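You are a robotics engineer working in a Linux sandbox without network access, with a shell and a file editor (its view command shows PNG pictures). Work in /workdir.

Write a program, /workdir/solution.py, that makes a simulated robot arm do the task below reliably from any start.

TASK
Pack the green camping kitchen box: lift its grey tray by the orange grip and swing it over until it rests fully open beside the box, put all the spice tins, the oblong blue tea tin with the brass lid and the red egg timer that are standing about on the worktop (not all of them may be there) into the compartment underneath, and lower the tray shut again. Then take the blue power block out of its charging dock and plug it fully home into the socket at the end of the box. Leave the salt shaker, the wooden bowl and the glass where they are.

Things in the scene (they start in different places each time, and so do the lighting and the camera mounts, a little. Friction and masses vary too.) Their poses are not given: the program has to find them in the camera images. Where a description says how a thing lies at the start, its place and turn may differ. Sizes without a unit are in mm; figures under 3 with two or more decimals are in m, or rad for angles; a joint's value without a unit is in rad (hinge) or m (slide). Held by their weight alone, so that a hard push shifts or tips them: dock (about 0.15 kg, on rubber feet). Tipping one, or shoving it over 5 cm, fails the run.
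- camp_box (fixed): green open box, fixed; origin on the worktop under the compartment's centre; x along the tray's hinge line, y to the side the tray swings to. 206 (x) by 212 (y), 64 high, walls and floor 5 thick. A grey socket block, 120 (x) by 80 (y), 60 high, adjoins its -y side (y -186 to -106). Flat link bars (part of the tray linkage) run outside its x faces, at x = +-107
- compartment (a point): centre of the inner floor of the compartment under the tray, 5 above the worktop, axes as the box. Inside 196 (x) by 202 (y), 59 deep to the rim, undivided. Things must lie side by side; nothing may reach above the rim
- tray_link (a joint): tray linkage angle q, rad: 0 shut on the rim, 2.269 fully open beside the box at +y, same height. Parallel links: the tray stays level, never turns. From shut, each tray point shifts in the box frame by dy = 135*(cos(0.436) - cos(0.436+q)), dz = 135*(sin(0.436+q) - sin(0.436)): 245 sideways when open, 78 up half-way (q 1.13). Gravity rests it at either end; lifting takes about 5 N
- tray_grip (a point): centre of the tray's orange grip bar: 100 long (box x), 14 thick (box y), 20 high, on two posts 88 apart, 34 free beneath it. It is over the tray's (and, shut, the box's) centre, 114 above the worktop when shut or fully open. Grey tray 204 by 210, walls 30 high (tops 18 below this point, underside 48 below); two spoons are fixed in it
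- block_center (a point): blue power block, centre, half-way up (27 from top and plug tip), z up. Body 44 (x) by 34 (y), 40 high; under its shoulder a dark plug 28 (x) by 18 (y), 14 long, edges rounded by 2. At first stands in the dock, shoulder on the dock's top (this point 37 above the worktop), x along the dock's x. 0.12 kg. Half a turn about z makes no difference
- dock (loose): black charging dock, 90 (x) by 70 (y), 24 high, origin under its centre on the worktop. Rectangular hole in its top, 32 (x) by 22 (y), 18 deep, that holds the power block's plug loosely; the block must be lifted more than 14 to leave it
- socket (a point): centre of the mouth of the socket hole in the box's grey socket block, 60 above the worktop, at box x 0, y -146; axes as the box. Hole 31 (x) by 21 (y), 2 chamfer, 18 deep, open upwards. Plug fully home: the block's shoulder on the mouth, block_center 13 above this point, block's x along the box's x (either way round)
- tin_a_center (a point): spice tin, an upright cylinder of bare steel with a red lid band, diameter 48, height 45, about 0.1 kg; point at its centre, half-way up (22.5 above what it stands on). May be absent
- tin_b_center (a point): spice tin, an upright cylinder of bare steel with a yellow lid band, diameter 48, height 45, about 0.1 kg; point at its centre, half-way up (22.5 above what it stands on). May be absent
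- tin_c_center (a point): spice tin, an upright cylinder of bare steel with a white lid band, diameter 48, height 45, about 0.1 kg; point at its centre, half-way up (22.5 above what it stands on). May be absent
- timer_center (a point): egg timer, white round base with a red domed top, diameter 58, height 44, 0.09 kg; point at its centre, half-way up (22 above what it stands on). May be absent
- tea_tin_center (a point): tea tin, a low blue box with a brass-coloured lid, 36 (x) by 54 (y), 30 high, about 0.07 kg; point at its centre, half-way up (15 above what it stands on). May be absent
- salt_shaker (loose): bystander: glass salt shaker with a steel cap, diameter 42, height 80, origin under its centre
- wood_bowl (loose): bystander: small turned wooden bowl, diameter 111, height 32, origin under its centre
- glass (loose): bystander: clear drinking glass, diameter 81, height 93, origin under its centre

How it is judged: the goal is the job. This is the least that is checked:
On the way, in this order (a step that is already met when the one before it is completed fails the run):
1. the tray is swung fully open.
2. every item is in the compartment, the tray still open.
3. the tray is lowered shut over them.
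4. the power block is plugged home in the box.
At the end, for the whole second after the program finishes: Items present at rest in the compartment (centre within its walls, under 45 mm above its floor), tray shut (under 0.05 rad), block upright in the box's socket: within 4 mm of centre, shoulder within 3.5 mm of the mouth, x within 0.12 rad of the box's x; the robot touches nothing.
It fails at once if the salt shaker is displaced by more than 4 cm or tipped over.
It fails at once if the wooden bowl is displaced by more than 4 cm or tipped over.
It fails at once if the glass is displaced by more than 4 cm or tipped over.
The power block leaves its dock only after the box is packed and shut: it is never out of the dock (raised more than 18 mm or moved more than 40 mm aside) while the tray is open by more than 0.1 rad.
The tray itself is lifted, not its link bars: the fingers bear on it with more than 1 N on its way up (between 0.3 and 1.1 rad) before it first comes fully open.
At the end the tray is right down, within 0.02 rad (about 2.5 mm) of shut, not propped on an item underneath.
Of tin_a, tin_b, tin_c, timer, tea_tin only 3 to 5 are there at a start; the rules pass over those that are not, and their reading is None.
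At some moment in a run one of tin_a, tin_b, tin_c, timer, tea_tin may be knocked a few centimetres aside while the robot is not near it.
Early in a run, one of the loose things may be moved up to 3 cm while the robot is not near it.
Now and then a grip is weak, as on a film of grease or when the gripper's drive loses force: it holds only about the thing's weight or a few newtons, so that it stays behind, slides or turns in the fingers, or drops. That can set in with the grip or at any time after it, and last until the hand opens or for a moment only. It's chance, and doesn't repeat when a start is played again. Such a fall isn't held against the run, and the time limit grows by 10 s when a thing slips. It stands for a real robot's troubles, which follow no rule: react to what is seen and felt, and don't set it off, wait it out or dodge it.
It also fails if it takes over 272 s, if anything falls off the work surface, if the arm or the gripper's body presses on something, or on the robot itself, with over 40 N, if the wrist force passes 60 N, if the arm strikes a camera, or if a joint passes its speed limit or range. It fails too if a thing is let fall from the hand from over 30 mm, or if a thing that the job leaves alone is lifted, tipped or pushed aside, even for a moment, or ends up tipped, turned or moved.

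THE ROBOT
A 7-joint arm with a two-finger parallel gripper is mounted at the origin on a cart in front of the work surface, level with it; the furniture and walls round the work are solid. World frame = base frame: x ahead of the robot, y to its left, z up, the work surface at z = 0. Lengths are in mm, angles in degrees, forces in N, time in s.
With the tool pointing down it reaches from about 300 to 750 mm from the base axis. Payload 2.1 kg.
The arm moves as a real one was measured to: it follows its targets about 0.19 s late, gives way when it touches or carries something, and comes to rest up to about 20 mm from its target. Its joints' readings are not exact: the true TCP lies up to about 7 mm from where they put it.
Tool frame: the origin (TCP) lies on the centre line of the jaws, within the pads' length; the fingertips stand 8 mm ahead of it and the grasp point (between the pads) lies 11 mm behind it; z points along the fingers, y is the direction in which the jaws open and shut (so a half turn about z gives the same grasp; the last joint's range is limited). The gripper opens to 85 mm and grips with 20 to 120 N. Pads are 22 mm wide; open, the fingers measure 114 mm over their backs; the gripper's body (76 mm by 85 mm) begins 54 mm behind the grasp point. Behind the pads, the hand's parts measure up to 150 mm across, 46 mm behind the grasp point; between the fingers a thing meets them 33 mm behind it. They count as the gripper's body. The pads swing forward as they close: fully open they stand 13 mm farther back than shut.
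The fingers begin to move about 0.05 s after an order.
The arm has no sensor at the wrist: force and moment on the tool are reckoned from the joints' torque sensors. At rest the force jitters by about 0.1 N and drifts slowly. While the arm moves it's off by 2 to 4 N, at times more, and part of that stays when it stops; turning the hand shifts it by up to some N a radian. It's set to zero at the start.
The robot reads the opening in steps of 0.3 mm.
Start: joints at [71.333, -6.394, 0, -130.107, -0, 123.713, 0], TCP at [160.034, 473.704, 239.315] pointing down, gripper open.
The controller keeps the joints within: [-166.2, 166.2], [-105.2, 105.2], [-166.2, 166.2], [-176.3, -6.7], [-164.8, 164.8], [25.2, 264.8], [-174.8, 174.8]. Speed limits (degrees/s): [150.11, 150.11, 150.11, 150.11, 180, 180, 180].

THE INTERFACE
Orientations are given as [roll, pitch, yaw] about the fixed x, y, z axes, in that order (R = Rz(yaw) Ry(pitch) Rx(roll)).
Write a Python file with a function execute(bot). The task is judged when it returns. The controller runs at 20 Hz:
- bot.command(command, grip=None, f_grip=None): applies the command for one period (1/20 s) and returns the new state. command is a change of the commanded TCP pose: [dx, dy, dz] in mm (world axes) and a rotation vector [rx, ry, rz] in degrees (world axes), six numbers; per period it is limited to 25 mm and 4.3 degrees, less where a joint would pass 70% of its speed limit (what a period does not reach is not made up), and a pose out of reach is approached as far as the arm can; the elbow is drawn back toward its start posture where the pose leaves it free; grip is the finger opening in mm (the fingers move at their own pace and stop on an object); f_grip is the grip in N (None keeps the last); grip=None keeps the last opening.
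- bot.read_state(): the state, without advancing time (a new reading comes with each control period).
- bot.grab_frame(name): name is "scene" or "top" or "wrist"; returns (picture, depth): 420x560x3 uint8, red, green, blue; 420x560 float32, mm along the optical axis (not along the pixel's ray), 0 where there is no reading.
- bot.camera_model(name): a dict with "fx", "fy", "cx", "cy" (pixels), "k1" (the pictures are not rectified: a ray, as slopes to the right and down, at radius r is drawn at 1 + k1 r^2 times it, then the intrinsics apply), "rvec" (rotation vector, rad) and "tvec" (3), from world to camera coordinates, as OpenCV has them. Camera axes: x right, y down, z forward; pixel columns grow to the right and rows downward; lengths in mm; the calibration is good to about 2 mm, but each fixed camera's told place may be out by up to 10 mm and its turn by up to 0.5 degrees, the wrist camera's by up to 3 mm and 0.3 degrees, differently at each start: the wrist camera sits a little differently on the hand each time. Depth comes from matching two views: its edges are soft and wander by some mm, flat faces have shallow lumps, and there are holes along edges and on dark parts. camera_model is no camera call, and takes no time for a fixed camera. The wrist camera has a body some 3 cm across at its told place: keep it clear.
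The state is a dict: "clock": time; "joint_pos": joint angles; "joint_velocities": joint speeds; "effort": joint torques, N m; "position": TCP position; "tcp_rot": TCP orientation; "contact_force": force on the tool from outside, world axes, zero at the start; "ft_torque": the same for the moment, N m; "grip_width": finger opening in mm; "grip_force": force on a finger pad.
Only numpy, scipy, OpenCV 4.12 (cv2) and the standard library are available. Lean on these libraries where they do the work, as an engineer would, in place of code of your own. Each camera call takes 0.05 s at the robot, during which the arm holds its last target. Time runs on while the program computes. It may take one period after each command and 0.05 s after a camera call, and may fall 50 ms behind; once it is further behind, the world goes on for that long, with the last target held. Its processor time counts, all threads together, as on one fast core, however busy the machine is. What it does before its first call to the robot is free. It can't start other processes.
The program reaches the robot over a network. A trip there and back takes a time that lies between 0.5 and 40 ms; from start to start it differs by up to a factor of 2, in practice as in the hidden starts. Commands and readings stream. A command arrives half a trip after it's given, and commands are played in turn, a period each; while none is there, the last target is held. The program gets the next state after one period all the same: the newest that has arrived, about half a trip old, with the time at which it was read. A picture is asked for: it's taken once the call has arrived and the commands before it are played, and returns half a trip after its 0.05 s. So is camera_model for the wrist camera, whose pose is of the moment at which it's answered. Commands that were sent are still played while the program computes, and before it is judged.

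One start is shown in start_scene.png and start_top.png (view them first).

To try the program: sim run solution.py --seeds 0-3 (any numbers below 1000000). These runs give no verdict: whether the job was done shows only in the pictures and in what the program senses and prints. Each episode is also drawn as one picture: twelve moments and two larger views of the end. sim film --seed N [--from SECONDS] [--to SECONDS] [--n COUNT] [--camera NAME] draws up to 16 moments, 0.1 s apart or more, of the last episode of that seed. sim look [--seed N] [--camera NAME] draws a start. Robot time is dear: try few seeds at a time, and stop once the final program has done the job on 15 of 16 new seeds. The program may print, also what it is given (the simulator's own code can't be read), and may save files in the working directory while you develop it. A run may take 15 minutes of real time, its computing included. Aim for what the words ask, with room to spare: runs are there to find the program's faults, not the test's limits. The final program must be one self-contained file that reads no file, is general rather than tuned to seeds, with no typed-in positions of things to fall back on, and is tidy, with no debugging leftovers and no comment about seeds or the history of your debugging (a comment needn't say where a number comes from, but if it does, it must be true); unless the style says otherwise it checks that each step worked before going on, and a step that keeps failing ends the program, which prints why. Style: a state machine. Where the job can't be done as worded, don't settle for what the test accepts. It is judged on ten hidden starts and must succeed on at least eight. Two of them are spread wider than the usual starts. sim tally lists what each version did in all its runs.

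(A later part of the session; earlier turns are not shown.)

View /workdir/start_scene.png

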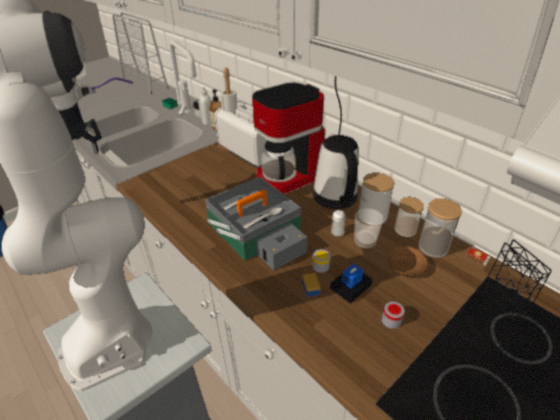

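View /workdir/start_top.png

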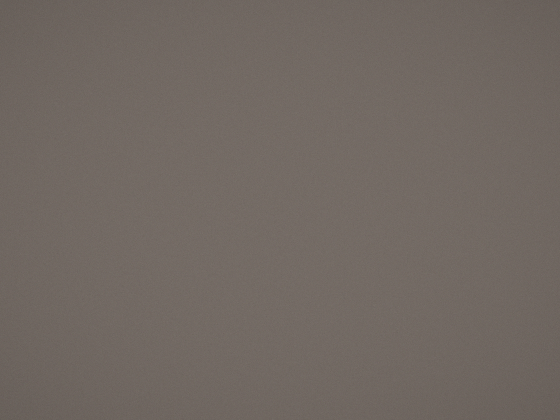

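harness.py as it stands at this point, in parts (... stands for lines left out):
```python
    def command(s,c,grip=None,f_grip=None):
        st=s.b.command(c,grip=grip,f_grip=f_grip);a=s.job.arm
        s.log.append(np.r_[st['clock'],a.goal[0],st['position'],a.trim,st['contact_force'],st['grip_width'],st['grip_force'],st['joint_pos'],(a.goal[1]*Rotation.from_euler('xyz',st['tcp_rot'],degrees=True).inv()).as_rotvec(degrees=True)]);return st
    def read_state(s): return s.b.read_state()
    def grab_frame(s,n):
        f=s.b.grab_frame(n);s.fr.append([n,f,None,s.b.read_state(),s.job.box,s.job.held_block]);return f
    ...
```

```bash
cd /workdir; python3 - <<'E'
s=open('solution.py').read()
def R(a,b):
    global s
    assert s.count(a)==1,a
    s=s.replace(a,b)
R("STICTION = np.array([4, 18, 4, 19, 14, 19, 19]) * 1e-3    # a joint stays put within this of its target\n",
"""# How far the joints (rows) trail their targets, fitted to recorded moves: rad per direction
# of motion of each joint (columns), and seconds of lag beyond that common to all.
FRICTION = np.diag([2.5, 14, 2.5, 12, 13, 18, 19]) * 1e-3
FRICTION[[1, 3, 3, 5], [3, 1, 5, 3]] = np.array([7, 9.5, -4.5, -6]) * 1e-3
EXTRA_LAG = np.diag([-10, 35, -30, 20, 60, -25, -10]) * 1e-3
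EXTRA_LAG[[1, 3, 5], [3, 1, 3]] = np.array([17, 48, -25]) * 1e-3
""")
R("PUSH, EPS = 0.75, 0.003","PUSH, EPS, FEED = 0.9, 0.001, 1.0")
R("self.trim, self.push = np.zeros(6), np.zeros(7)","self.trim, self.trimmed = np.zeros(6), np.zeros(6)\n        self.directions = np.zeros(7)                       # each joint's last way of turning")
a=s.index("        # Lead each joint");b=s.index("        wanted_p =")
s=s[:a]+"""        # Lead the joints by what friction and lag will take from them.
        motion = jacobian(np.radians(self.state["joint_pos"]))
        inverse = np.linalg.pinv(motion)
        turning = inverse @ difference(self.goal, previous)
        elbow = (np.eye(7) - inverse @ motion) @ np.radians(self.state["joint_velocities"]) * PERIOD
        self.directions = np.clip(self.directions + (turning + elbow + self.FEED * inverse @ self.trimmed) / self.EPS, -1, 1)
        lead = self.trim + motion @ (self.PUSH * FRICTION @ self.directions + EXTRA_LAG @ turning / PERIOD)
"""+s[b:]
R("        self.goal = (p + UP","        previous = self.goal\n        self.goal = (p + UP")
R("""        p, r = self.reading()
        return np.r_[pose[0] - p, (pose[1] * r.inv()).as_rotvec()]
""","        return difference(pose, self.reading())\n")
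R("def jacobian(",'''def difference(a, b):
    """Shift and turn that take pose b to pose a."""
    return np.r_[a[0] - b[0], (a[1] * b[1].inv()).as_rotvec()]


def jacobian(''')
R("self.trim += gains / (1","self.trimmed = gains / (1")
R("np.clip(self.trim, -40","np.clip(self.trim + self.trimmed, -40")
R("was[0] + 0.35 * (due","was[0] + 0.4 * (due");R("Rotation.from_rotvec(0.35 * (due","Rotation.from_rotvec(0.4 * (due")
open('solution.py','w').write(s)
E
cat > x1.py <<'E'
class JOB(Job):
    def run(s):
        a=s.arm;s.scene.capture()
        a.move(np.array([430,0,230.]),down(0))
        for P,E_,Fd,g in((.9,.001,0,.08),(.9,.002,1,.08),(.7,.002,1,.08)):
            a.PUSH,a.EPS,a.FEED=P,E_,Fd;print(P,E_,a.state['clock']);G=np.full(6,g)
            a.move(np.array([560,-250,130.]),down(-.3));a.move(np.array([560,-250,110.]));a.wait(1.2,G)
            a.move(np.array([560,-250,85.]),speed=25);a.wait(.8,G)
            a.move(np.array([560,-250,130.]));a.move(np.array([420,-100,130.]),down(.2));a.wait(1.2,G)
E
cat > pr.sh <<'E'
sh go.sh 7 x1.py | tee o.txt; T=$(grep -o 'tag [0-9]*' o.txt|cut -c5-); python3 -c "
from rl import *
L,F=load('$T')
for r in L[L[:,0]>3.5][::3]:
    if np.abs(r[4:7]-r[1:4]).max()<25: print('%.2f %.0f'%(r[0],r[3]),r[4:7]-r[1:4],r[-3:],r[7:10])"
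E
sh pr.sh
```

```text
seed 7: ran (24.95 s)
  peaks (forces smoothed over 0.04 s; joint_speed as a share of its limit): {'wrist_N': 1.66, 'joint_speed': 0.4}
  printed:
    0.9 0.001 2.6083
    0.9 0.002 9.9083
    0.7 0.002 16.7583
    tag 829429 box None
seed 7 drawn, picture: /workdir/pics/film_7_7.png
1 run
4.11 125 [-5.7  8.   4.6] [ 0.4 -0.5 -0.2] [ 0.6 -0.4  0.2]
4.26 111 [-5.2  0.4 10.6] [ 0.5 -0.8  0.3] [ 0.8 -0.4  0.7]
4.41 110 [-3.5  1.   4.8] [ 0.2 -0.5  0.3] [ 1.2 -0.3  1.1]
4.56 110 [-3.   1.7 -0.6] [ 0.2 -0.4  0.3] [ 1.6 -0.4  1.4]
4.71 110 [-2.   1.7 -1.3] [-0.  -0.1  0.3] [ 2.1 -0.8  1.8]
4.86 110 [-1.5  1.8 -1.7] [-0.3  0.1  0.4] [ 2.6 -1.2  2.2]
5.01 110 [-1.3  1.6 -1.5] [-0.3  0.2  0.2] [ 2.9 -1.6  2.6]
5.16 110 [-1.3  1.4 -1. ] [-0.3  0.2  0. ] [ 3.2 -2.   3. ]
5.31 110 [-1.3  1.3 -0.5] [-0.3  0.2 -0.1] [ 3.5 -2.3  3.2]
5.46 110 [-1.3  1.3 -0.2] [-0.2  0.1 -0.1] [ 3.8 -2.6  3.3]
5.61 109 [-1.3  1.3  0.5] [-0.2  0.1 -0.1] [ 4.1 -3.   3.3]
5.76 106 [-1.3  1.3  3.3] [-0.1  0.1 -0.1] [ 4.4 -3.3  3.3]
5.91 101 [-1.7  1.6  6.8] [-0.1 -0.1 -0.1] [ 4.8 -3.6  3.3]
6.06 96 [-1.7  1.6  8.5] [-0.1 -0.2 -0.1] [ 5.1 -3.9  3.2]
6.21 90 [-1.4  1.2  8. ] [-0.1 -0.2 -0.1] [ 5.4 -4.1  3.1]
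6.36 86 [-1.1  0.9  5.5] [-0.1 -0.2 -0. ] [ 5.6 -4.3  3.2]
6.51 85 [-0.8  0.6  1.8] [-0.  -0.2 -0.1] [ 5.8 -4.4  3.4]
6.66 85 [-0.6  0.4 -1. ] [-0.  -0.2 -0.1] [ 5.9 -4.5  3.8]
6.81 85 [-0.1  0.2 -1.2] [ 0.  -0.1 -0.1] [ 6.  -4.6  4.2]
6.96 85 [ 0.3 -0.1 -1.2] [ 0.  0. -0.] [ 6.  -4.7  4.5]
7.11 85 [ 0.6 -0.3 -1.3] [ 0.1  0.1 -0. ] [ 5.9 -4.6  4.8]
7.26 85 [ 0.9 -0.4 -0.6] [ 0.1  0.2 -0. ] [ 5.7 -4.6  5.1]
7.41 90 [ 1.5 -0.6 -4.1] [0.1 0.3 0. ] [ 5.5 -4.4  5.1]
7.56 111 [  1.5  -0.1 -23.1] [ 0.1  0.3 -0.1] [ 5.1 -4.3  4.7]
7.86 130 [  8.1  -4.2 -10.4] [-0.   0.1  0.6] [ 4.8 -4.3  4.8]
8.76 130 [ 14.9 -10.7   3. ] [-0.2 -0.7  2.7] [ 3.8 -3.8  4. ]
8.91 130 [2.  0.9 3.3] [-0.  -0.5  0.2] [ 3.8 -4.   3.9]
9.06 130 [-0.2  1.4  3.4] [ 0.  -0.3 -0.3] [ 4.  -4.4  3.4]
9.21 130 [0.  1.3 3.2] [ 0.1 -0.2 -0.4] [ 4.1 -4.9  2.6]
9.36 130 [0.1 0.8 3. ] [ 0.1 -0.1 -0.3] [ 4.1 -5.2  1.9]
9.51 130 [-0.   0.3  2.6] [ 0.1 -0.  -0.2] [ 4.1 -5.3  1.2]
9.66 130 [-0.3 -0.1  2.2] [ 0.1  0.  -0.2] [ 4.1 -5.4  0.6]
9.81 130 [-0.6 -0.4  1.9] [ 0.1  0.  -0.1] [ 4.2 -5.3  0.1]
9.96 130 [-1.7  0.5  1.6] [ 0.1  0.1 -0.3] [ 4.4 -5.2 -0.3]
10.11 130 [-14.9  14.7   1.5] [ 0.1  0.1 -3. ] [ 4.6 -5.1 -0.7]
10.86 130 [-16.4  18.2   1.4] [ 0.1  0.1 -4.1] [ 4.4 -5.1 -1.2]
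11.01 120 [-2.8 -0.9  4.4] [ 0.  -0.1 -0.5] [ 4.3 -5.  -1.1]
11.16 110 [-0.5 -4.   7.9] [ 0.  -0.3  0.4] [ 4.2 -4.5 -0.6]
11.31 110 [ 0.2 -3.8 -0.2] [ 0.  -0.3  0.6] [ 4.1 -4.1 -0.2]
11.46 110 [ 0.4 -3.  -4.3] [ 0.1 -0.3  0.5] [ 4.1 -3.5  0.6]
11.61 110 [ 1.7 -2.5 -3.8] [ 0.1 -0.1  0.4] [ 3.9 -2.9  1.7]
11.76 110 [ 3.2 -1.3 -1.6] [0.1 0.1 0.3] [ 3.3 -2.3  2.5]
11.91 110 [4.3 0.1 0.3] [0.1 0.3 0.1] [ 2.5 -2.2  2.7]
12.06 110 [4.  0.7 0.8] [ 0.   0.3 -0.2] [ 1.4 -2.2  2.6]
12.21 110 [2.9 0.6 0.5] [-0.   0.3 -0.3] [ 0.6 -2.4  2.4]
12.36 110 [1.8 0.4 0.1] [-0.1  0.2 -0.2] [-0.1 -2.5  2.3]
12.51 109 [ 0.9 -0.1  1.1] [-0.1  0.2 -0.2] [-0.4 -2.6  2.3]
12.66 105 [-0.2 -0.5  4.3] [-0.1  0.1  0. ] [-0.5 -2.6  2.4]
12.81 99 [-2.   0.   7.2] [-0.3 -0.2  0.2] [-0.4 -2.5  2.4]
12.96 94 [-2.6  0.7  8.4] [-0.3 -0.3  0.2] [ 0.1 -2.5  2.4]
13.11 89 [-2.4  0.9  7.4] [-0.3 -0.3  0.2] [ 0.5 -2.6  2.4]
13.26 86 [-2.1  0.9  4.3] [-0.3 -0.3  0.2] [ 0.8 -2.8  2.5]
13.41 85 [-1.8  0.8  0.4] [-0.2 -0.3  0.2] [ 1.2 -2.9  2.8]
13.56 85 [-1.4  0.6 -1.4] [-0.2 -0.2  0.1] [ 1.5 -3.1  3.2]
13.71 85 [-0.9  0.5 -1.3] [-0.1 -0.1  0.1] [ 1.8 -3.2  3.6]
13.86 85 [-0.5  0.3 -1.2] [-0.1 -0.   0. ] [ 2.  -3.3  3.9]
14.01 85 [-0.3  0.3 -1.1] [-0. -0.  0.] [ 2.1 -3.4  4.2]
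14.16 85 [-0.3  0.3 -1.2] [-0. -0.  0.] [ 2.2 -3.5  4.5]
14.31 96 [ -0.3   0.3 -12.4] [-0. -0. -0.] [ 2.3 -3.5  4.8]
14.76 130 [10.7 -9.3 -3. ] [0.  0.4 1.6] [ 2.2 -3.6  5.2]
15.66 130 [ 6.3 -5.4  3.2] [ 0.4 -0.6  1.5] [ 1.6 -3.3  4.3]
15.81 130 [-2.2  0.2  3.8] [ 0.6 -0.4  0. ] [ 1.8 -3.5  4.1]
15.96 130 [-2.7 -0.1  3.7] [ 0.6 -0.3 -0.4] [ 2.5 -3.8  3.4]
16.11 130 [-2.3 -0.2  3.5] [ 0.3 -0.1 -0.1] [ 3.2 -3.8  2.5]
16.26 130 [-1.8 -0.9  2.1] [ 0.1 -0.   0.1] [ 3.7 -3.7  1.8]
16.41 130 [-0.5 -1.6  1.3] [-0.  -0.   0.1] [ 4.1 -3.5  1.4]
16.56 130 [ 1.1 -1.9  0.9] [-0.1 -0.   0.2] [ 4.  -3.   1.1]
16.71 130 [ 1.5 -1.7  0.4] [-0.1 -0.1  0.1] [ 3.7 -2.6  0.9]
16.86 130 [-2.2  2.6  0.3] [-0.1 -0.1 -0.7] [ 3.4 -2.2  0.8]
17.01 130 [-19.8  21.8   0.7] [-0.1  0.  -4.4] [ 3.  -1.9  0.8]
17.76 129 [-12.5  13.2   2.8] [ 0.4  0.3 -3.7] [ 2.8 -2.1  0.5]
17.91 115 [-3.  -0.7  9.7] [ 0.4  0.2 -1. ] [ 2.8 -2.   0.5]
18.06 110 [-3.1 -1.1  7.6] [ 0.3 -0.2 -0.4] [ 2.8 -1.6  1. ]
18.21 110 [-3.2 -1.1 -0.2] [ 0.3 -0.4 -0.2] [ 3.1 -1.5  1.2]
18.36 110 [-3.5 -0.5 -3.2] [ 0.2 -0.5 -0.2] [ 3.7 -1.3  1.9]
18.51 110 [-2.9  0.5 -3.2] [ 0.1 -0.5 -0. ] [ 4.5 -1.3  2.7]
18.66 110 [-1.7  1.8 -2.7] [-0.  -0.3  0.1] [ 5.1 -1.5  3.5]
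18.81 110 [ 0.2  2.  -1.3] [-0.  -0.1  0.1] [ 5.4 -2.   4.1]
18.96 110 [ 1.6  1.7 -0.1] [-0.   0.   0.1] [ 5.2 -2.4  4.3]
19.11 110 [2.  1.1 0.3] [-0.   0.1  0.1] [ 4.8 -2.8  4.3]
19.26 110 [1.8 0.8 0.5] [-0.   0.1  0.1] [ 4.3 -3.   4.2]
19.41 108 [1.8 0.6 2.7] [-0.1  0.1  0.1] [ 3.9 -3.2  4.1]
19.56 103 [1.9 0.5 7.1] [-0.1  0.2 -0. ] [ 3.4 -3.3  3.9]
19.71 98 [ 1.5  0.4 10.6] [-0.1  0.2 -0.1] [ 3.1 -3.4  3.5]
19.86 92 [ 1.   0.3 10.9] [-0.1  0.1 -0. ] [ 2.8 -3.5  3. ]
20.01 87 [0.5 0.3 8.4] [-0.1  0.1 -0. ] [ 2.7 -3.6  2.7]
20.16 85 [0.2 0.2 4.4] [-0.1  0.  -0. ] [ 2.6 -3.6  2.5]
20.31 85 [0.1 0.1 0.5] [-0.1  0.  -0. ] [ 2.6 -3.6  2.6]
20.46 85 [ 0.  -0.  -0.6] [-0.1  0.   0. ] [ 2.6 -3.7  2.8]
20.61 85 [ 0.1 -0.2 -0.6] [-0.1  0.1  0. ] [ 2.6 -3.6  3. ]
20.76 85 [ 0.1 -0.3 -0.6] [-0.1  0.1  0. ] [ 2.6 -3.6  3.2]
20.91 85 [ 0.1 -0.2 -0.6] [-0.1  0.1  0. ] [ 2.5 -3.5  3.3]
21.06 86 [ 0.2  0.  -1.9] [-0.1  0.1  0. ] [ 2.5 -3.5  3.5]
21.21 104 [  0.5   0.3 -18.9] [-0.1  0.1 -0. ] [ 2.5 -3.5  3.6]
21.51 130 [  3.1  -0.6 -19.9] [-0.1  0.5  0.1] [ 2.3 -3.5  4. ]
21.66 130 [ 18.2 -15.8  -0.5] [0.1 1.  2.9] [ 2.1 -3.6  4.1]
22.41 130 [ 20.4 -19.3   1.8] [-0.  -0.7  4.6] [ 1.5 -3.3  3.5]
22.56 130 [ 2.3 -2.2  2.1] [ 0.3 -0.6  1.2] [ 1.5 -3.4  3.5]
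22.71 130 [-2.4 -0.1  2.7] [ 0.4 -0.4  0.2] [ 1.8 -3.6  3.2]
22.86 130 [-2.2 -0.5  2.7] [ 0.4 -0.3 -0.1] [ 2.5 -3.7  2.6]
23.01 130 [-1.8 -0.9  2.7] [ 0.2 -0.1  0.1] [ 3.  -3.6  2. ]
23.16 130 [-1.6 -1.4  2. ] [ 0.1 -0.   0.2] [ 3.5 -3.4  1.4]
23.31 130 [-1.4 -1.7  1.1] [ 0.  -0.   0.2] [ 3.8 -3.   1. ]
23.46 130 [-1.1 -1.4  0.4] [-0.  -0.   0.2] [ 4.1 -2.6  0.8]
23.61 130 [-0.8 -0.9  0.1] [-0.   0.   0.1] [ 4.4 -2.4  0.7]
```

```bash
cd /workdir; python3 - <<'E'
s=open('solution.py').read()
def R(a,b):
    global s
    assert s.count(a)==1,a
    s=s.replace(a,b)
def B(a,b,new):
    global s
    i=s.index(a);j=s.index(b,i);s=s[:i]+new+s[j:]
R("    PUSH, EPS, FEED = 0.9, 0.001, 1.0\n","")
R("    FINE = np.full(6, 0.12)\n","")
R("gains=FINE","gains=FREE")
R("self.trim, self.trimmed = np.zeros(6), np.zeros(6)","self.trim = np.zeros(6)")
R("(turning + elbow + self.FEED * inverse @ self.trimmed) / self.EPS","(turning + elbow) / 0.001")
R("self.PUSH * FRICTION","0.9 * FRICTION")
R("self.trimmed = gains / (1","self.trim += gains / (1")
R("np.clip(self.trim + self.trimmed, -40","np.clip(self.trim, -40")
R("TIME_LIMIT = 268.0\n","""# The hand as boxes in the tool frame, each running on towards the wrist: middle and half size
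# in x, the same in y, how much the half size in y grows with the opening, start behind the fingertips
HAND = np.array([[0, 11, 0, 15, 0.5, 0],        # pads
                 [0, 14, 0, 23, 0.5, 32],       # finger backs
                 [0, 20, 0, 33, 0.5, 45],       # finger links
                 [0, 43, 0, 64, 0.1, 70],       # body
                 [-60, 40, 0, 40, 0, 118],      # camera
                 [18, 68, 18, 68, 0, 168]])     # flange
LEAN = 0.2                    # keeps the wrist off the appliances behind the box
""")
R("CARRY_Z, LOOK_Z, SURVEY_Z = 120.0, 210.0, 290.0","CARRY_Z, LOOK_Z, SURVEY_Z = 128.0, 210.0, 295.0")
R("""        return 6.0 if self.shape == "timer" else max(6.0, self.top - 26)
""","""        return self.top - 26 if self.shape == "tin" else max(8.0, self.top - 36)
""")
B("    def lean(self):","def block_in_hand",'''    def axis(self, i):
        return self.rotation.as_matrix()[:, i]

    def tilt(self):
        return np.arccos(np.clip(self.axis(2)[2], -1, 1))

    def level_axes(self):
        """Indices of the two axes that lie flattest."""
        return np.argsort(np.abs(self.rotation.as_matrix()[2]))[:2]

    def as_item(self):
        long, short = sorted(self.level_axes(), key=lambda i: -BODY_HALF[i])
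        along = self.axis(long)
        top = self.centre[2] + BODY_HALF[3 - long - short]
        return Item(Frame(self.centre[:2], np.arctan2(along[1], along[0])),
                    2 * BODY_HALF[[long, short]], top, "oblong", True)


def find_block(view):
    """The block's pose, from the face that it turns upwards and from where its plug shows."""
    blue = largest_blob(view.blue() & view.valid & (view.z > 0))
    points = view.points[blue & view.smooth].astype(float)
    if len(points) < 300:
        return None
    face = points[points[:, 2] > np.percentile(points[:, 2], 90) - 6]
    for _ in range(5):
        middle = face.mean(axis=0)
        normal = np.linalg.eigh(np.cov(face.T))[1][:, 0]
        normal *= np.sign(normal[2])
        face = points[np.abs((points - middle) @ normal) < 1.5]
    level = Rotation.align_vectors([normal], [UP])[0]
    flat = level.inv().apply(view.points[blue] - middle)
    frame, size = bounding_rectangle(flat[np.abs(flat[:, 2]) < 4, :2])
    rotation, middle = level * turn(frame.yaw), middle + level.apply(at(frame.xy, 0))

    dark = view.points[view.valid & view.smooth & ~blue & (view.hsv[..., 2] < 110)] - middle
    dark = dark[np.linalg.norm(dark, axis=1) < 45]

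    def plug_at(quarter, centre, half):
        local = dark @ (rotation * turn(quarter * np.pi / 2)).as_matrix()
        return np.sum(box_distance(local - centre, np.array(half)) < 0)
    sides = [plug_at(quarter, [-29, 0, -8], [4, 8, 4]) for quarter in range(4)]
    if plug_at(0, [0, 0, PLUG], [12, 7, 5]) > 60:
        rotation = rotation * Rotation.from_euler("x", np.pi)
    elif max(sides) > 50:
        quarter = int(np.argmax(sides))
        rotation = rotation * turn(quarter * np.pi / 2) * Rotation.from_euler("y", np.pi / 2)
        if size[1 - quarter % 2] > BODY_HALF[0] + BODY_HALF[1]:
            rotation = rotation * turn(np.pi / 2)
    depth = np.abs(rotation.inv().apply(normal)) @ BODY_HALF
    return Block(middle - normal * depth, rotation)


''')
B("def hand_clearance","@dataclass\nclass Grasp",'''def hand_clearance(obstacles, p, r, opening):
    """Least distance between the obstacle points and the hand on its way in to (p, r)."""
    if len(obstacles) == 0:
        return np.inf
    x, y, z = ((obstacles - p) @ r.as_matrix()).T[..., None]
    gaps = np.stack([np.abs(x - HAND[:, 0]) - HAND[:, 1],
                     np.abs(y - HAND[:, 2]) - HAND[:, 3] - HAND[:, 4] * opening,
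                     z - TIP + HAND[:, 5]])
    return float(np.min(np.linalg.norm(np.maximum(gaps, 0), axis=0) + np.minimum(gaps.max(axis=0), 0)))


def descent_clearance(obstacles, p, yaw, lean, opening):
    """The same for a leaning hand that comes straight down."""
    low = obstacles[obstacles[:, 2] < p[2] + 60]
    return min(hand_clearance(obstacles, p, down(yaw, lean), opening),
               hand_clearance(low, p, down(yaw), opening))


''')
B("def plan_grasp","# ---------------------------------------------------------------- the job",'''def plan_grasp(obstacles, item, handy_yaw, lean):
    """The turn and opening that leave the hand most room, near the handy turn if there's a choice."""
    if item.shape == "oblong":
        options = [(item.frame.yaw, item.size[1], 0.0), (item.frame.yaw + np.pi / 2, item.size[0], 8.0)]
    else:
        options = [(handy_yaw + a, item.size[0], 0.0) for a in np.radians(np.arange(-90, 90, 15))]
    middle = (bearing(item.frame.xy) + handy_yaw) / 2
    p = at(item.frame.xy, item.tip_height() + TIP)
    best, best_score = None, -np.inf
    for yaw, width, penalty in options:
        yaw = middle + wrap(yaw - middle, np.pi)
        for spare, tightness in ((24.0, 0.0), (13.0, 6.0)):
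            opening = min(OPEN, width + spare)
            room = descent_clearance(obstacles, p, yaw, lean, opening)
            score = min(room, 16) + min(room - 4, 0) - penalty - tightness - 2 * abs(yaw - handy_yaw)
            if score > best_score:
                best, best_score = Grasp(yaw, lean, width, opening, room), score
    return best


def plan_place(box, contents, item, grasp, z):
    """Where the held item goes in the compartment, and with how much room."""
    corners = INNER_HALF * np.array([[1, 1], [-1, 1], [-1, -1], [1, -1], [1, 1]])
    walls = np.concatenate([np.linspace(a, b, 40) for a, b in zip(corners, corners[1:])])
    obstacles = np.r_[np.c_[box.world(walls), np.full(len(walls), RIM)], contents]

    def room(place):
        held = replace(item, frame=Frame(place.xy, place.yaw + item.frame.yaw - grasp.yaw))
        beside = held.distance(obstacles).min()
        if beside < 0:
            return beside - 20
        return min(beside, descent_clearance(obstacles, at(place.xy, z), place.yaw,
                                             grasp.lean, grasp.width + RELEASE_SPARE))
    for slot in [(0.0, 0.0)] if item.shape == "timer" else CORNER_SLOTS:
        place = box.shifted(slot)
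        if room(place) > 2:
            return place, room(place)
    steps = np.arange(-63.0, 64.0, 9.0)
    places = [Frame(box.world([x, y]), box.yaw + yaw) for x in steps for y in steps
              for yaw in np.radians([0, -45, 45, -90])]
    place = max(places, key=lambda p: min(room(p), 6) + 0.03 * np.linalg.norm(p.xy - box.xy)
                - 0.3 * abs(p.yaw - box.yaw))
    return place, room(place)


''')
R("    yaw: float\n    width: float","    yaw: float\n    lean: float\n    width: float")
R("import dataclass","import dataclass, replace")
R("OPEN = 85.0\n","OPEN = 85.0\nRELEASE_SPARE = 10.0          # how much the fingers open to let go in a tight place\n")
R("def turn(yaw):","def bearing(xy):\n    return np.arctan2(xy[1], xy[0])\n\n\ndef turn(yaw):")
R("""        heading = np.arctan2(p0[1], p0[0])
        yaw0, yaw1 = (wrap(x.as_euler("xyz")[2] - heading) for x in (r0, r))
""","""        yaw0, yaw1 = (wrap(x.as_euler("xyz")[2] - bearing(p0)) for x in (r0, r))
""")
R("np.arctan2(along[1], along[0])","bearing(along)")
R("""(local[..., 1] < TRAY_TRAVEL + 115) \\
        & (np.abs(local[..., 0]) < 120)""","""(local[..., 1] < TRAY_TRAVEL + 115) \\
        & (np.abs(local[..., 0]) < 120)""")
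i=s.index("class Job:")
s=s[:i]+'''class Job:
    """Each state is a method that does one step, checks it, and returns the next state."""

    def __init__(self, bot):
        self.scene, self.wrist = Camera(bot, "scene"), Camera(bot, "wrist")
        self.arm = Arm(bot)
        self.heights = np.full(MAP_SHAPE, UNSEEN, np.float32)   # as last seen from the wrist
        self.overhead = np.zeros((0, 3))    # points on the wall cupboards
        self.appliances = np.zeros((0, 3))  # points on the tall things at the back
        self.fixtures = None                # map cells under or right beside those
        self.box = None
        self.shut_height = None             # of the tray's floor
        self.items = []                     # still to be packed
        self.contents = None                # points seen in the compartment; None if out of date
        self.packed = 0                     # items counted there
        self.expected = FEWEST_ITEMS        # items there should be in all
        self.item = self.grasp = None       # what the hand holds, and how
        self.block = None                   # as last seen standing or lying
        self.block_xy = None                # where to look for it
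        self.held_block = None              # its pose in the tool frame
        self.resume = self.find_box         # the state that starts the current step afresh
        self.failures = Counter()

    def run(self):
        state = self.find_box
        while state:
            self.log(state.__name__)
            try:
                state = state()
            except Slipped:
                state = self.recover("the grip slipped", allowed=8)
            except Blocked:
                state = self.recover("the hand was blocked", allowed=3)

    def log(self, text):
        print(f"{self.arm.state['clock']:6.1f} s  {text}")

    def failed(self, what, allowed=3):
        self.log(what)
        self.failures[what] += 1
        if self.failures[what] > allowed:
            raise GiveUp(f"{what} ({self.failures[what]} times)")

    def recover(self, what, allowed):
        """Stop, set down whatever is still held, and back off upwards."""
        arm = self.arm
        arm.guarded = False
        arm.stay()
        p = arm.target[0]
        if self.held_block:
            self.block_xy, self.held_block = p[:2], None
        if arm.holding:
            arm.holding = False
            arm.wait(0.4)
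            self.lower(at(p, 12))
            arm.release(arm.width + RELEASE_SPARE)
        arm.rise(min(max(p[2] + 30, CARRY_Z), self.headroom(p)))
        arm.guarded = True
        self.failed(what, allowed)
        return self.resume

    # ------------------------------------------------------------ moving

    def headroom(self, xy):
        """Highest TCP at which the upright wrist stays under the cupboards."""
        over = self.overhead[(self.overhead[:, 0] < xy[0] + WRIST_RADIUS)
                             & (np.abs(self.overhead[:, 1] - xy[1]) < WRIST_RADIUS)]
        return over[:, 2].min() - WRIST_HEIGHT if len(over) else np.inf

    def travel(self, p, r, speed=250.0):
        """Go to (p, r) above the things on the worktop, and low wherever the cupboards overhang."""
        arm = self.arm
        arm.rise(min(CARRY_Z, p[2]))
        line = np.linspace(arm.target[0], p, 12)
        limits = np.array([self.headroom(point) for point in line])
        if np.any(line[:, 2] > limits + 2):
            low = np.flatnonzero(np.isfinite(limits))
            z = limits.min()
            if low[0] > 0:
                arm.move(at(line[low[0] - 1], z), r, speed)
            if low[-1] < len(line) - 1:
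                arm.move(at(line[low[-1] + 1], z), None, speed)
        arm.move(p, r, speed)

    def carry(self, p, r):
        """Travel with a load, first drawing back if the straight way passes near something tall."""
        arm = self.arm
        arm.rise(max(p[2], CARRY_Z))
        start = arm.target[0]
        tall = CELLS[(self.heights > RIM + 8) & (box_distance(self.box.local(CELLS), BOX_HALF) > 20)][::3]
        for back in np.arange(0, 121, 20):
            via = start - [back, 0, 0]
            line = np.linspace(via, p, 30)[:20, None, :2]
            if len(tall) == 0 or np.linalg.norm(tall - line, axis=-1).min() > 50:
                if back:
                    arm.move(via)
                break
        self.travel(at(p, start[2]), r, speed=220.0)

    def lower(self, p, speed=60.0, touch=7.0):
        """Move down to p, or until something bears the hand up. Returns by how much it fell short."""
        arm = self.arm
        unloaded = arm.force[2]

        def touching():
            return arm.force[2] - unloaded > touch
        touched = arm.move(p, speed=speed, until=touching)
        for _ in range(7):
            if touched:
                break
            arm.wait(PERIOD, arm.FREE)
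            touched = touching()
        if not touched:
            return 0.0
        arm.stay()
        return arm.pose[0][2] - p[2]

    def take(self, item, grasp, narrowest, widest):
        """From above the item, go down and close on it. Comes back up if that fails."""
        arm = self.arm
        hand, over = down(grasp.yaw, grasp.lean), arm.target[0][2]
        arm.opening = grasp.opening
        if difference((UP, hand), arm.target)[3:].max() > 0.25 or difference((UP, hand), arm.target)[3:].min() < -0.25:
            arm.move(at(item.frame.xy, over), hand)
        arm.move(at(item.frame.xy, item.top + 18), hand)
        arm.settle(2.5)
        short = self.lower(at(item.frame.xy, item.tip_height() + TIP), speed=45.0, touch=9.0)
        if short == 0:
            arm.settle(2.0, seconds=1.0)
        if short < 6 and arm.grasp(60.0, narrowest, widest):
            return True
        arm.release(grasp.opening)
        arm.rise(over)
        return False

    def swing_tray(self, tray, raised, start, end):
        """Take the tray by its grip and lead it along its arc from linkage angle start to end."""
        arm = self.arm
        ahead, side = (at(axis, 0) for axis in tray.axes().T)
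        grip = at(tray.xy, GRIP_TOP - 13 + raised)

        def on_arc(q):
            across, up = tray_shift(q) - tray_shift(start)
            return grip + side * across + UP * up
        # Lean the wrist back as far as it takes to pass in front of the cupboards.
        arc = [on_arc(q) for q in np.linspace(start, end, 9)]
        lean = LEAN
        while lean < 0.45 and any(self.headroom(p - ahead * 300 * np.sin(lean)) < np.inf for p in arc):
            lean += 0.05
        hand = down(tray.yaw, lean)
        arm.opening = 50.0
        if self.headroom(grip) < np.inf:
            arm.move(arm.target[0] - UP * 40, hand)
        arm.move(grip + UP * 35, hand)
        arm.settle(3.0)
        self.lower(grip, touch=9.0)
        arm.settle(2.0, seconds=1.0)
        if arm.grasp(70.0, 9, 19):
            arm.follow(lambda s: (on_arc(start + s * (end - start)), hand), 4.5, arm.YIELDING)
            arm.move(arm.target[0] - UP * 4, gains=arm.YIELDING)
            arm.wait(0.4)
            arm.stay()
            arm.wait(0.2)
        arm.release(50.0)
        arm.rise(GRIP_TOP + 30)
        if self.headroom(arm.target[0]) < np.inf:
            arm.move(arm.target[0] - ahead * 300 * np.sin(lean))

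    # ------------------------------------------------------------ looking

    def look(self):
        """A wrist picture, levelled on the worktop in it; the arm is levelled along with it."""
        arm = self.arm
        arm.still()
        view = self.wrist.capture()
        arm.wait(PERIOD)
        p, r = arm.reading()
        view.in_tool = tool = transform(view.points, r.inv(), -r.inv().apply(p))
        hand = (tool[..., 2] < (45 if arm.holding else 16)) \\
            & (np.abs(tool[..., 0]) < 50) & (np.abs(tool[..., 1]) < 90) & (view.z > p[2] - 45)
        view.valid &= cv2.dilate((hand & view.valid).astype(np.uint8), np.ones((13, 13))) == 0
        plane = fit_worktop(view)
        if plane is not None:
            arm.tilt = Rotation.align_vectors([UP], [np.r_[-plane[:2], 1.0]])[0]
            arm.floor = plane @ [p[0], p[1], 1.0]
        p, r = arm.pose
        view.points = transform(tool, r, p)
        return view

    def look_from(self, xy, z, yaw):
        """Look from over xy, or from as near as the cupboards and the reach allow."""
        xy = np.array(xy, float)
        xy *= np.clip(np.linalg.norm(xy), 380, 690) / np.linalg.norm(xy)
        while self.headroom(xy) < z:
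            xy[0] -= 5
        if not self.arm.holding:
            self.arm.opening = OPEN
        self.travel(at(xy, z), down(yaw))
        return self.look()

    def remember(self, view):
        heights = height_map(view)
        self.heights = np.where(heights > UNSEEN, heights, self.heights)
        return heights

    def obstacles(self, item, radius=140.0):
        """Points on everything round the item."""
        coarse = cv2.dilate(self.heights, np.ones((2, 2)))[::2, ::2]
        points = np.r_[np.c_[CELLS[::2, ::2][coarse > 10] - CELL / 2, coarse[coarse > 10]], self.appliances]
        away = item.distance(points)
        return points[(away > 6) & (away < radius)]

    def sweep(self, wide=False):
        """Map the worktop from the box's socket end onwards, and note where the blue block is."""
        first = self.box.world(SOCKET)[1] - 30
        stations = [(465.0, y) for y in np.linspace(first, -370.0, 3)]
        if wide:
            stations = [(400.0, first + 200), (420.0, -470.0), (600.0, -380.0), (600.0, -200.0), (600.0, first)]
        most_blue = 0
        for xy in stations:
            view = self.look_from(xy, SURVEY_Z, 0.0)
            self.remember(view)
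            blue = view.points[largest_blob(view.blue() & view.between(5, 130))]
            if len(blue) > most_blue:
                most_blue, self.block_xy = len(blue), np.median(blue[:, :2], axis=0)

    def see_tray(self, likely_travel):
        """The tray's frame, how far it stands above its resting height, and whether it's on the open side."""
        for travel in (likely_travel, TRAY_TRAVEL - likely_travel):
            view = self.look_from(self.box.world([15, travel]), SURVEY_Z - 25, self.box.yaw)
            found = find_tray(view, self.box.yaw)
            if found and abs(self.box.local(found[0].xy)[1] - travel) < 60:
                self.remember(view)
                return found[0], found[1] - self.shut_height, travel > 0
        raise GiveUp("the tray is not to be seen at either end of its swing")

    def see_compartment(self):
        view = self.look_from(self.box.world([30, -10]), LOOK_Z + 30, self.box.yaw)
        self.box = find_rim(view, self.box)
        heights = self.remember(view)
        inside = box_distance(self.box.local(CELLS), INNER_HALF) < -6
        mask = cv2.morphologyEx((inside & (heights > BOX_FLOOR + 10)).astype(np.uint8), cv2.MORPH_OPEN, disk(4))
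        self.contents = map_points(heights, mask > 0)[::3]
        heights = cv2.medianBlur(heights, 3)
        self.packed = sum(heights[cells].max() < RIM + 4
                          for cells in split_blobs(inside & (heights > BOX_FLOOR + 20)))

    def refind(self, view, item, within):
        """The item in this view that is nearest to where `item` was."""
        def offset(other):
            return np.linalg.norm(other.frame.xy - item.frame.xy)
        found = find_items(self.remember(view), self.box, self.fixtures)
        return min((other for other in found if offset(other) < within), key=offset, default=None)

    # ------------------------------------------------------------ states: opening

    def find_box(self):
        view = self.scene.capture()
        x = view.points[..., 0]
        overhead = view.points[view.between(420, 800) & (x > 400) & (x < 720)]
        self.overhead = np.unique(np.round(overhead / 5), axis=0) * 5
        view.valid &= view.z < 420
        heights = height_map(view)
        tall = ((heights > 140) & (CELLS[..., 0] > 400)).astype(np.uint8)
        tall = cv2.morphologyEx(cv2.morphologyEx(tall, cv2.MORPH_CLOSE, disk(4)), cv2.MORPH_OPEN, disk(4))
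        self.appliances = map_points(heights, (tall > 0) & (heights > 140))[::3]
        self.fixtures = cv2.dilate(tall, disk(30)) > 0

        near = np.linalg.norm(view.points[..., :2], axis=-1) < REACH[1]
        grip = view.points[largest_blob(view.orange() & view.valid & near & (np.abs(view.z - 105) < 35))]
        if len(grip) < 15:
            self.failed("the scene camera shows no orange grip")
            return self.find_box
        view = self.look_from(np.median(grip[:, :2], axis=0), SURVEY_Z - 25, 0.0)
        found = find_tray(view)
        if not found:
            self.failed("the wrist camera shows no tray")
            return self.find_box
        tray, self.shut_height = found
        self.box = max((Frame(tray.xy, wrap(tray.yaw + a)) for a in (0, np.pi)),
                       key=lambda box: len(socket_top(view, box)))
        self.remember(view)
        return self.open_tray

    def open_tray(self):
        self.resume = self.check_open
        self.swing_tray(self.box, 0.0, 0.0, LINK_OPEN)
        return self.check_open

    def check_open(self):
        tray, raised, is_open = self.see_tray(TRAY_TRAVEL)
        if is_open and raised > 5:
            raise GiveUp("something keeps the tray from resting fully open")
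        if is_open:
            return self.survey
        self.failed("the tray is still shut", allowed=4)
        self.swing_tray(tray, raised, 0.0, LINK_OPEN)
        return self.check_open

    # ------------------------------------------------------------ states: packing

    def survey(self):
        self.resume = self.survey
        if self.contents is None:
            self.see_compartment()
        for wide in (False, True):
            self.sweep(wide)
            self.items = find_items(self.heights, self.box, self.fixtures)
            if self.items or self.packed >= self.expected:
                self.log(f"{self.packed} packed, to pack: {[item.shape for item in self.items]}")
                return self.pick if self.items else self.shut_tray
        raise GiveUp(f"only {self.packed} of {self.expected} items are packed, and no other is to be seen")

    def pick(self):
        def plan(item):
            return plan_grasp(self.obstacles(item), item, self.box.yaw, LEAN)

        if not self.items:
            return self.survey
        self.items.sort(key=lambda item: np.linalg.norm(item.frame.xy - self.box.xy))
        index = next((i for i, item in enumerate(self.items) if plan(item).clearance > 5), 0)
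        item = self.items.pop(index)
        over = max(CARRY_Z, item.top + 50)
        item = self.refind(self.look_from(item.frame.xy + [40, 0], LOOK_Z, 0.0), item, 70)
        if item:
            self.travel(at(item.frame.xy, over), down(plan(item).yaw, LEAN))
            item = self.refind(self.look(), item, 15)
        if not item:
            self.failed("an item is not where it was seen", allowed=6)
            return self.pick
        grasp = plan(item)
        self.log(f"{item.shape} at {np.round(item.frame.xy)}, {grasp.clearance:.0f} mm of room")
        if grasp.clearance < -2:
            self.failed("no room for the fingers round an item", allowed=5)
            return self.pick
        if not self.take(item, grasp, 22, 70):
            self.failed("a grasp missed", allowed=5)
            return self.survey
        self.item, self.grasp = item, replace(grasp, width=self.arm.width)
        self.expected = max(self.expected, self.packed + 1)
        self.contents = self.contents[item.distance(self.contents) > 6]
        self.heights[item.distance(CELLS) < 6] = UNSEEN
        return self.place

    def place(self):
        arm, item = self.arm, self.item
        contents, self.contents, before = self.contents, None, self.packed
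        z = BOX_FLOOR + TIP + (8.0 if item.perched else item.tip_height())
        arm.rise(max(CARRY_Z, item.top + 45))
        place, room = plan_place(self.box, contents, item, self.grasp, z)
        self.log(f"to {np.round(self.box.local(place.xy))} in the compartment, {room:.0f} mm of room")
        self.carry(at(place.xy, CARRY_Z), down(place.yaw, LEAN))
        arm.move(at(place.xy, z + RIM + 8))
        arm.settle(2.5)
        if self.lower(at(place.xy, z)) > 28:
            arm.rise(CARRY_Z)
            self.see_compartment()
            self.failed("an item met something on its way down")
            return self.place
        arm.release(arm.width + RELEASE_SPARE)
        arm.rise(CARRY_Z)
        self.see_compartment()
        if self.packed <= before:
            self.failed("an item has not arrived in the compartment", allowed=4)
            return self.survey
        return self.pick

    # ------------------------------------------------------------ states: shutting

    def shut_tray(self):
        self.resume = self.check_shut
        tray, _, is_open = self.see_tray(TRAY_TRAVEL)
        if is_open:
            self.swing_tray(tray, 0.0, LINK_OPEN, 0.0)
        return self.check_shut

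    def check_shut(self):
        tray, raised, is_open = self.see_tray(0.0)
        if is_open:
            self.failed("the tray is still open", allowed=4)
            self.swing_tray(tray, 0.0, LINK_OPEN, 0.0)
            return self.check_shut
        self.log(f"tray {raised:.1f} mm above shut")
        if raised > 2:
            self.failed("the tray is propped up", allowed=2)
            self.resume, self.contents = self.check_open, None
            self.swing_tray(tray, raised, 0.0, LINK_OPEN)
            return self.check_open
        self.box = Frame(tray.xy, (tray.yaw + self.box.yaw) / 2)
        return self.locate_block

    # ------------------------------------------------------------ states: the power block

    def locate_block(self):
        self.resume = self.locate_block
        for _ in range(2):
            view = self.look_from(self.block_xy + [60, 0], LOOK_Z, 0.0)
            self.remember(view)
            self.block = find_block(view)
            if not self.block:
                self.failed("the power block is not where it was expected")
                self.sweep()
                return self.locate_block
            moved = np.linalg.norm(self.block.centre[:2] - self.block_xy)
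            self.block_xy = self.block.centre[:2]
            if moved < 25:
                break
        self.log(f"block at {np.round(self.block.centre)}, tilted {np.degrees(self.block.tilt()):.0f} degrees")
        if self.block.tilt() < 0.5:
            return self.take_block
        return self.tip_block if self.plan_tip() else self.shift_block

    def lift_block(self):
        """Take the block from above and draw it straight up. True if it was gripped."""
        arm, item = self.arm, self.block.as_item()
        grasp = plan_grasp(self.obstacles(item), item, self.box.yaw, 0.0)
        self.log(f"{grasp.clearance:.0f} mm of room round the block")
        self.travel(at(item.frame.xy, max(CARRY_Z, item.top + 30)), down(grasp.yaw))
        if not self.take(item, grasp, 28, 60):
            self.failed("the grasp on the block missed")
            return False
        self.note_held_block()
        arm.rise(arm.target[0][2] + 25, speed=40, gains=arm.FREE * [0, 0, 1, 0, 0, 0])
        arm.rise(item.top + 30)
        return True

    def note_held_block(self):
        """The pads have squared the block up and centred it between them."""
        p, r = self.arm.pose
        rotation = r.inv() * self.block.rotation
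        axes = rotation.as_matrix().T
        across = axes[np.argmax(np.abs(axes[:, 1]))]
        square = Rotation.align_vectors([[0, np.sign(across[1]), 0]], [across])[0]
        self.held_block = Block(r.inv().apply(self.block.centre - p) * [1, 0, 1], square * rotation)

    def take_block(self):
        return self.plug if self.lift_block() else self.locate_block

    def rising_axis(self):
        """The direction in a fallen block that is to be turned upwards next."""
        block = self.block
        if block.tilt() < 2.4:
            return block.axis(2)
        sideways = turn(bearing(block.centre)).apply([0, 1, 0])
        return max((block.axis(0), block.axis(1)), key=lambda axis: abs(axis @ sideways))

    def plan_tip(self):
        """The hand's turn for tipping the fallen block over where it lies, or None if it can't be."""
        centre, axis = self.block.centre, self.rising_axis()
        yaw = bearing(axis)
        if abs(axis[2]) > 0.2 or centre[2] > 40 or abs(np.cos(yaw - bearing(centre))) > 0.5:
            return None
        obstacles = self.obstacles(self.block.as_item(), radius=330.0)
        obstacles = obstacles[np.linalg.norm(obstacles[:, :2] - centre[:2], axis=1) > 45]
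        room = min(hand_clearance(obstacles, centre + UP * lift, down(yaw, lean), 70.0)
                   for lift, lean in ((3, -np.pi / 4), (17, np.pi / 4)))
        return down(yaw, -np.pi / 4) if room > 8 else None

    def shift_block(self):
        """Lay the fallen block on a free spot, turned so that the wrist can lean to either side of it."""
        arm = self.arm
        free = cv2.distanceTransform((self.heights < 10).astype(np.uint8), cv2.DIST_L2, 5)
        handy = (np.abs(np.linalg.norm(CELLS, axis=-1) - 500) < 40) & (CELLS[..., 0] > 390) & (CELLS[..., 1] < 0)
        spot = CELLS[np.unravel_index(np.argmax(free * handy), MAP_SHAPE)]
        swivel = wrap(bearing(spot) + np.pi / 2 - bearing(self.rising_axis()), np.pi)
        self.failed("the fallen block needs shifting")
        if self.lift_block():
            self.carry(at(spot, CARRY_Z), turn(swivel) * arm.target[1])
            arm.move(at(spot, 65))
            self.lower(at(spot, 12), speed=30.0)
            arm.release(arm.width + 20)
            self.block_xy, self.held_block = spot, None
        return self.locate_block

    def tip_block(self):
        """Grip the fallen block at a slant, turn it through a right angle, and set it down again."""
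        arm, hand = self.arm, self.plan_tip()
        self.failed("the fallen block needs tipping")
        p = self.block.centre + UP * 3
        arm.opening = 70.0
        self.travel(p - hand.apply([0, 0, 130]), hand)
        arm.move(p - hand.apply([0, 0, 45]))
        arm.settle(2.5)
        self.lower(p, speed=40.0, touch=9.0)
        arm.settle(2.0, seconds=1.0)
        if arm.grasp(60.0, 28, 50):
            self.note_held_block()
            arm.rise(p[2] + 45)
            hand = hand * Rotation.from_euler("y", np.pi / 2)
            arm.move(arm.target[0], hand)
            arm.settle(1.5)
            self.lower(at(p, 14), speed=20.0, touch=5.0)
        arm.release(70.0)
        self.held_block = None
        arm.move(arm.target[0] - hand.apply([0, 0, 70]), speed=80.0)
        return self.locate_block

    def hand_for_block(self, socket, height):
        """Hand pose that holds the block over the socket with its shoulder `height` above the mouth."""
        held, handy = self.held_block, down(socket.yaw - 0.5)
        r = min((turn(socket.yaw + a) * held.rotation.inv() for a in (0, np.pi)),
                key=lambda r: (r * handy.inv()).magnitude())
        return at(socket.xy, SOCKET[2] + BODY_HALF[2] + height) - r.apply(held.centre), r

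    def plug(self):
        arm = self.arm
        p, r = self.hand_for_block(self.box.shifted(SOCKET[:2]), PLUG + 35)
        self.carry(p + r.apply([45, 0, 0]) * [1, 1, 0], r)
        view = self.look()
        socket, held = find_socket(view, self.box), block_in_hand(view, self.held_block)
        if not socket or not held:
            self.failed("the socket or the held block is not to be seen")
            return self.plug
        self.log(f"held {np.round(held.centre, 1)} was {np.round(self.held_block.centre, 1)} "
                 f"pitch {np.degrees((held.rotation * self.held_block.rotation.inv()).magnitude()):.1f} "
                 f"socket {np.round(self.box.local(socket.xy), 1)}")
        self.held_block = held
        for offset in [(0, 0), (3, 0), (-3, 0), (0, 3), (0, -3)]:
            aim = socket.shifted(offset)
            home = self.hand_for_block(aim, 0.0)[0]
            arm.move(*self.hand_for_block(aim, PLUG + 18))
            arm.settle(2.0)
            arm.move(home + UP * (PLUG + 4), speed=12.0)
            arm.settle(1.0, seconds=1.5)
            short = self.lower(home + UP * 6, speed=12.0)
            self.log(f"short {short:.1f} {np.round(arm.pose[0] - home, 1)} {np.round(arm.force, 1)}")
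            if short < 4:
                self.press_home(home)
                return self.check_plug
        self.failed("the plug does not find the socket")
        return self.plug

    def press_home(self, home):
        arm = self.arm
        unloaded = arm.force[2]
        arm.move(at(arm.target[0], home[2] - 20), speed=20.0, gains=arm.YIELDING,
                 until=lambda: arm.force[2] - unloaded > 10)
        arm.wait(0.3)
        self.log(f"pressed {np.round(arm.pose[0] - home, 1)} {np.round(arm.force, 1)}")
        arm.stay()
        arm.wait(0.3)
        arm.release(arm.width + RELEASE_SPARE)
        self.block_xy, self.held_block = home[:2], None
        arm.rise(CARRY_Z)

    def check_plug(self):
        socket = self.box.shifted(SOCKET[:2])
        block = find_block(self.look_from(socket.world([60, 0]), LOOK_Z, self.box.yaw))
        if block:
            off = np.linalg.norm(socket.local(block.centre))
            proud = block.centre[2] - BODY_HALF[2] - SOCKET[2]
            self.log(f"block {off:.1f} mm off centre, {proud:.1f} mm proud, tilted {block.tilt():.2f}")
            if off < 8 and abs(proud) < 2.5 and block.tilt() < 0.1:
                self.log("done")
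                return None
        self.failed("the block is not home")
        return self.locate_block


def execute(bot):
    try:
        Job(bot).run()
    except GiveUp as reason:
        print(f"Giving up: {reason}")
'''
R("if difference((UP, hand), arm.target)[3:].max() > 0.25 or difference((UP, hand), arm.target)[3:].min() < -0.25:","if (hand * arm.target[1].inv()).magnitude() > 0.25:")
R("# Power block: half","FEWEST_ITEMS = 3\n\n# Power block: half")
open('solution.py','w').write(s)
h=open('harness.py').read()
h=h.replace("    def read_state(s)","    def snap(s):\n        s.grab_frame('scene');s.camera_model('scene')\n    def read_state(s)")
open('harness.py','w').write(h)
E
cat > x2.py <<'E'
class JOB(Job):
    def place(s):
        if s.packed<2: s.arm.wait(.1);s.arm.bot.snap()
        return Job.place(s)
E
cat > t.py <<'E'
from rl import *
L,F=load('853539')
for i in(27,29):
    v,j=view(F[i]);b=S.find_block(v);print(b.centre,b.tilt(),b.as_item())
for i in (3,9,12,15,18,21):
    v,j=view(F[i]);j.look_from=lambda *a:v;j.see_compartment();print(j.packed,len(j.contents))
E
python3 t.py; time sh go.sh 10-12 x2.py
```

```text
[565.6 -90.9  44.5] 0.0012351862931435046 Item(frame=Frame(xy=array([565.6, -90.9]), yaw=np.float64(-0.0191705976611724)), size=array([44., 34.]), top=np.float64(64.51686905365557), shape='oblong', perched=True)
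[493.6  69.3  80.3] 0.004043093235029786 Item(frame=Frame(xy=array([493.6,  69.3]), yaw=np.float64(0.006733913818060975)), size=array([44., 34.]), top=np.float64(100.33594523229115), shape='oblong', perched=True)
0 0
1 149
2 284
3 439
4 618
5 784
seed 10: ran (136.88 s, 0.38 s of it while the program computed)
  peaks (forces smoothed over 0.04 s; joint_speed as a share of its limit): {'wrist_N': 14.19, 'joint_speed': 0.58}
  printed:
       0.0 s  find_box
       2.7 s  open_tray
      13.1 s  check_open
      14.3 s  survey
      21.2 s  0 packed, to pack: ['oblong', 'tin', 'timer', 'tin']
      21.2 s  pick
      24.6 s  tin at [510. -87.], 24 mm of room
      28.6 s  place
      29.5 s  to [-63. -27.] in the compartment, 8 mm of room
      36.1 s  pick
      40.9 s  tin at [ 495. -273.], 24 mm of room
      44.7 s  place
      45.6 s  to [ 63. -27.] in the compartment, 11 mm of room
      53.4 s  pick
      58.0 s  oblong at [ 375. -406.], 47 mm of room
      62.0 s  place
      62.8 s  to [60. 39.] in the compartment, 4 mm of room
      71.3 s  pick
      76.9 s  timer at [ 501. -428.], 19 mm of room
      81.0 s  place
      81.8 s  to [0. 0.] in the compartment, 8 mm of room
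      89.8 s  pick
      89.8 s  survey
      94.9 s  4 packed, to pack: []
      94.9 s  shut_tray
     108.8 s  check_shut
     110.3 s  tray -0.0 mm above shut
     110.3 s  locate_block
     112.5 s  block at [ 574. -235.   44.], tilted 1 degrees
     112.5 s  take_block
     112.5 s  14 mm of room round the block
     117.3 s  plug
     119.7 s  held [-0.5  2.   1. ] was [-0.6  0.   1.9] pitch 0.6 socket [  -1.9 -147.2]
     123.7 s  short 8.0 [ 0.9 -0.2 14. ] [-0.5  0.7  6. ]
     127.7 s  short 8.1 [ 1.6  0.3 14.1] [0.5 1.1 5.6]
     132.0 s  short 0.0 [0.9 0.5 4.5] [ 2.9  2.4 -0.3]
     133.2 s  pressed [1.4 0.5 0.1] [-2.5  1.5 14.4]
     134.3 s  check_plug
     135.5 s  block 4.2 mm off centre, 0.1 mm proud, tilted 0.01
     135.5 s  done
    tag 798068 box Frame(xy=array([500.5336139 , 195.03891986]), yaw=np.float64(-0.07987391219377787))
seed 11: ran (110.71 s, 0.37 s of it while the program computed)
  peaks (forces smoothed over 0.04 s; joint_speed as a share of its limit): {'wrist_N': 10.31, 'joint_speed': 0.42}
  printed:
       0.1 s  find_box
       2.6 s  open_tray
      13.1 s  check_open
      14.7 s  survey
      21.7 s  0 packed, to pack: ['tin', 'oblong', 'tin']
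      21.7 s  pick
      25.2 s  tin at [ 588. -228.], 41 mm of room
      29.1 s  place
      30.0 s  to [-63. -27.] in the compartment, 7 mm of room
      37.6 s  pick
      41.5 s  tin at [ 340. -315.], 97 mm of room
      45.7 s  place
      46.6 s  to [ 63. -27.] in the compartment, 11 mm of room
      54.5 s  pick
      59.2 s  oblong at [ 465. -442.], 109 mm of room
      62.5 s  place
      63.3 s  to [-60.  39.] in the compartment, 3 mm of room
      72.4 s  pick
      72.4 s  survey
      77.6 s  3 packed, to pack: []
      77.6 s  shut_tray
      91.6 s  check_shut
      93.0 s  tray 0.0 mm above shut
      93.0 s  locate_block
      95.2 s  block at [ 495. -115.   44.], tilted 1 degrees
      95.2 s  take_block
      95.2 s  14 mm of room round the block
      99.5 s  plug
     101.5 s  held [-1.  -0.7  1.3] was [-0.2  0.   1.4] pitch 0.6 socket [  -2.8 -147. ]
     105.8 s  short 0.0 [-0.3  0.7  5.4] [-2.3  2.3 -0.7]
     106.8 s  pressed [ 1.3  0.9 -0.4] [-4.7  2.1  7.2]
     107.9 s  check_plug
     109.4 s  block 2.3 mm off centre, -0.3 mm proud, tilted 0.01
     109.4 s  done
    tag 839750 box Frame(xy=array([469.19473232, 211.57660764]), yaw=np.float64(-0.10289434645772849))
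seed 12: ran (146.92 s, 0.57 s of it while the program computed)
  peaks (forces smoothed over 0.04 s; joint_speed as a share of its limit): {'wrist_N': 15.56, 'joint_speed': 0.56}
  printed:
       0.0 s  find_box
       2.5 s  open_tray
      12.8 s  check_open
      14.4 s  survey
      21.4 s  0 packed, to pack: ['tin', 'tin', 'oblong', 'tin', 'timer']
      21.4 s  pick
      24.6 s  tin at [ 407. -119.], 17 mm of room
      29.3 s  place
      30.2 s  to [-63. -27.] in the compartment, 7 mm of room
      38.0 s  pick
      41.7 s  tin at [ 520. -255.], 17 mm of room
      46.0 s  place
      46.9 s  to [63. 27.] in the compartment, 11 mm of room
      54.4 s  pick
      58.7 s  tin at [ 436. -341.], 21 mm of room
      63.1 s  place
      63.8 s  to [-27.  63.] in the compartment, 10 mm of room
      72.9 s  pick
      77.5 s  timer at [ 531. -355.], 20 mm of room
      82.4 s  place
      83.2 s  to [ 18. -27.] in the compartment, 8 mm of room
      90.9 s  pick
      95.8 s  oblong at [ 471. -425.], 110 mm of room
      99.3 s  place
     100.1 s  to [ 9. 27.] in the compartment, 0 mm of room
     108.0 s  pick
     108.0 s  survey
     113.2 s  5 packed, to pack: []
     113.2 s  shut_tray
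     127.2 s  check_shut
     128.6 s  tray 0.0 mm above shut
     128.6 s  locate_block
     130.7 s  block at [ 553. -135.   44.], tilted 0 degrees
     130.7 s  take_block
     130.7 s  13 mm of room round the block
     135.4 s  plug
     137.6 s  held [-0.2  0.4  1.9] was [-0.4  0.   1.4] pitch 0.5 socket [  -1.7 -146.7]
     141.8 s  short 0.0 [-0.3  0.4  5.5] [ 0.1  1.8 -0.5]
     143.1 s  pressed [ 1.3  0.7 -0.8] [-5.   1.2 14.1]
     144.1 s  check_plug
     145.6 s  block 2.2 mm off centre, -0.5 mm proud, tilted 0.00
     145.6 s  done
    tag 809539 box Frame(xy=array([456.54682787, 217.58483076]), yaw=np.float64(-0.07679901756433517))
seed 10 drawn, picture: /workdir/pics/film_10_10.png
seed 11 drawn, picture: /workdir/pics/film_10_11.png
seed 12 drawn, picture: /workdir/pics/film_10_12.png
3 run

real	4m42.935s
user	0m0.050s
sys	0m0.014s
```

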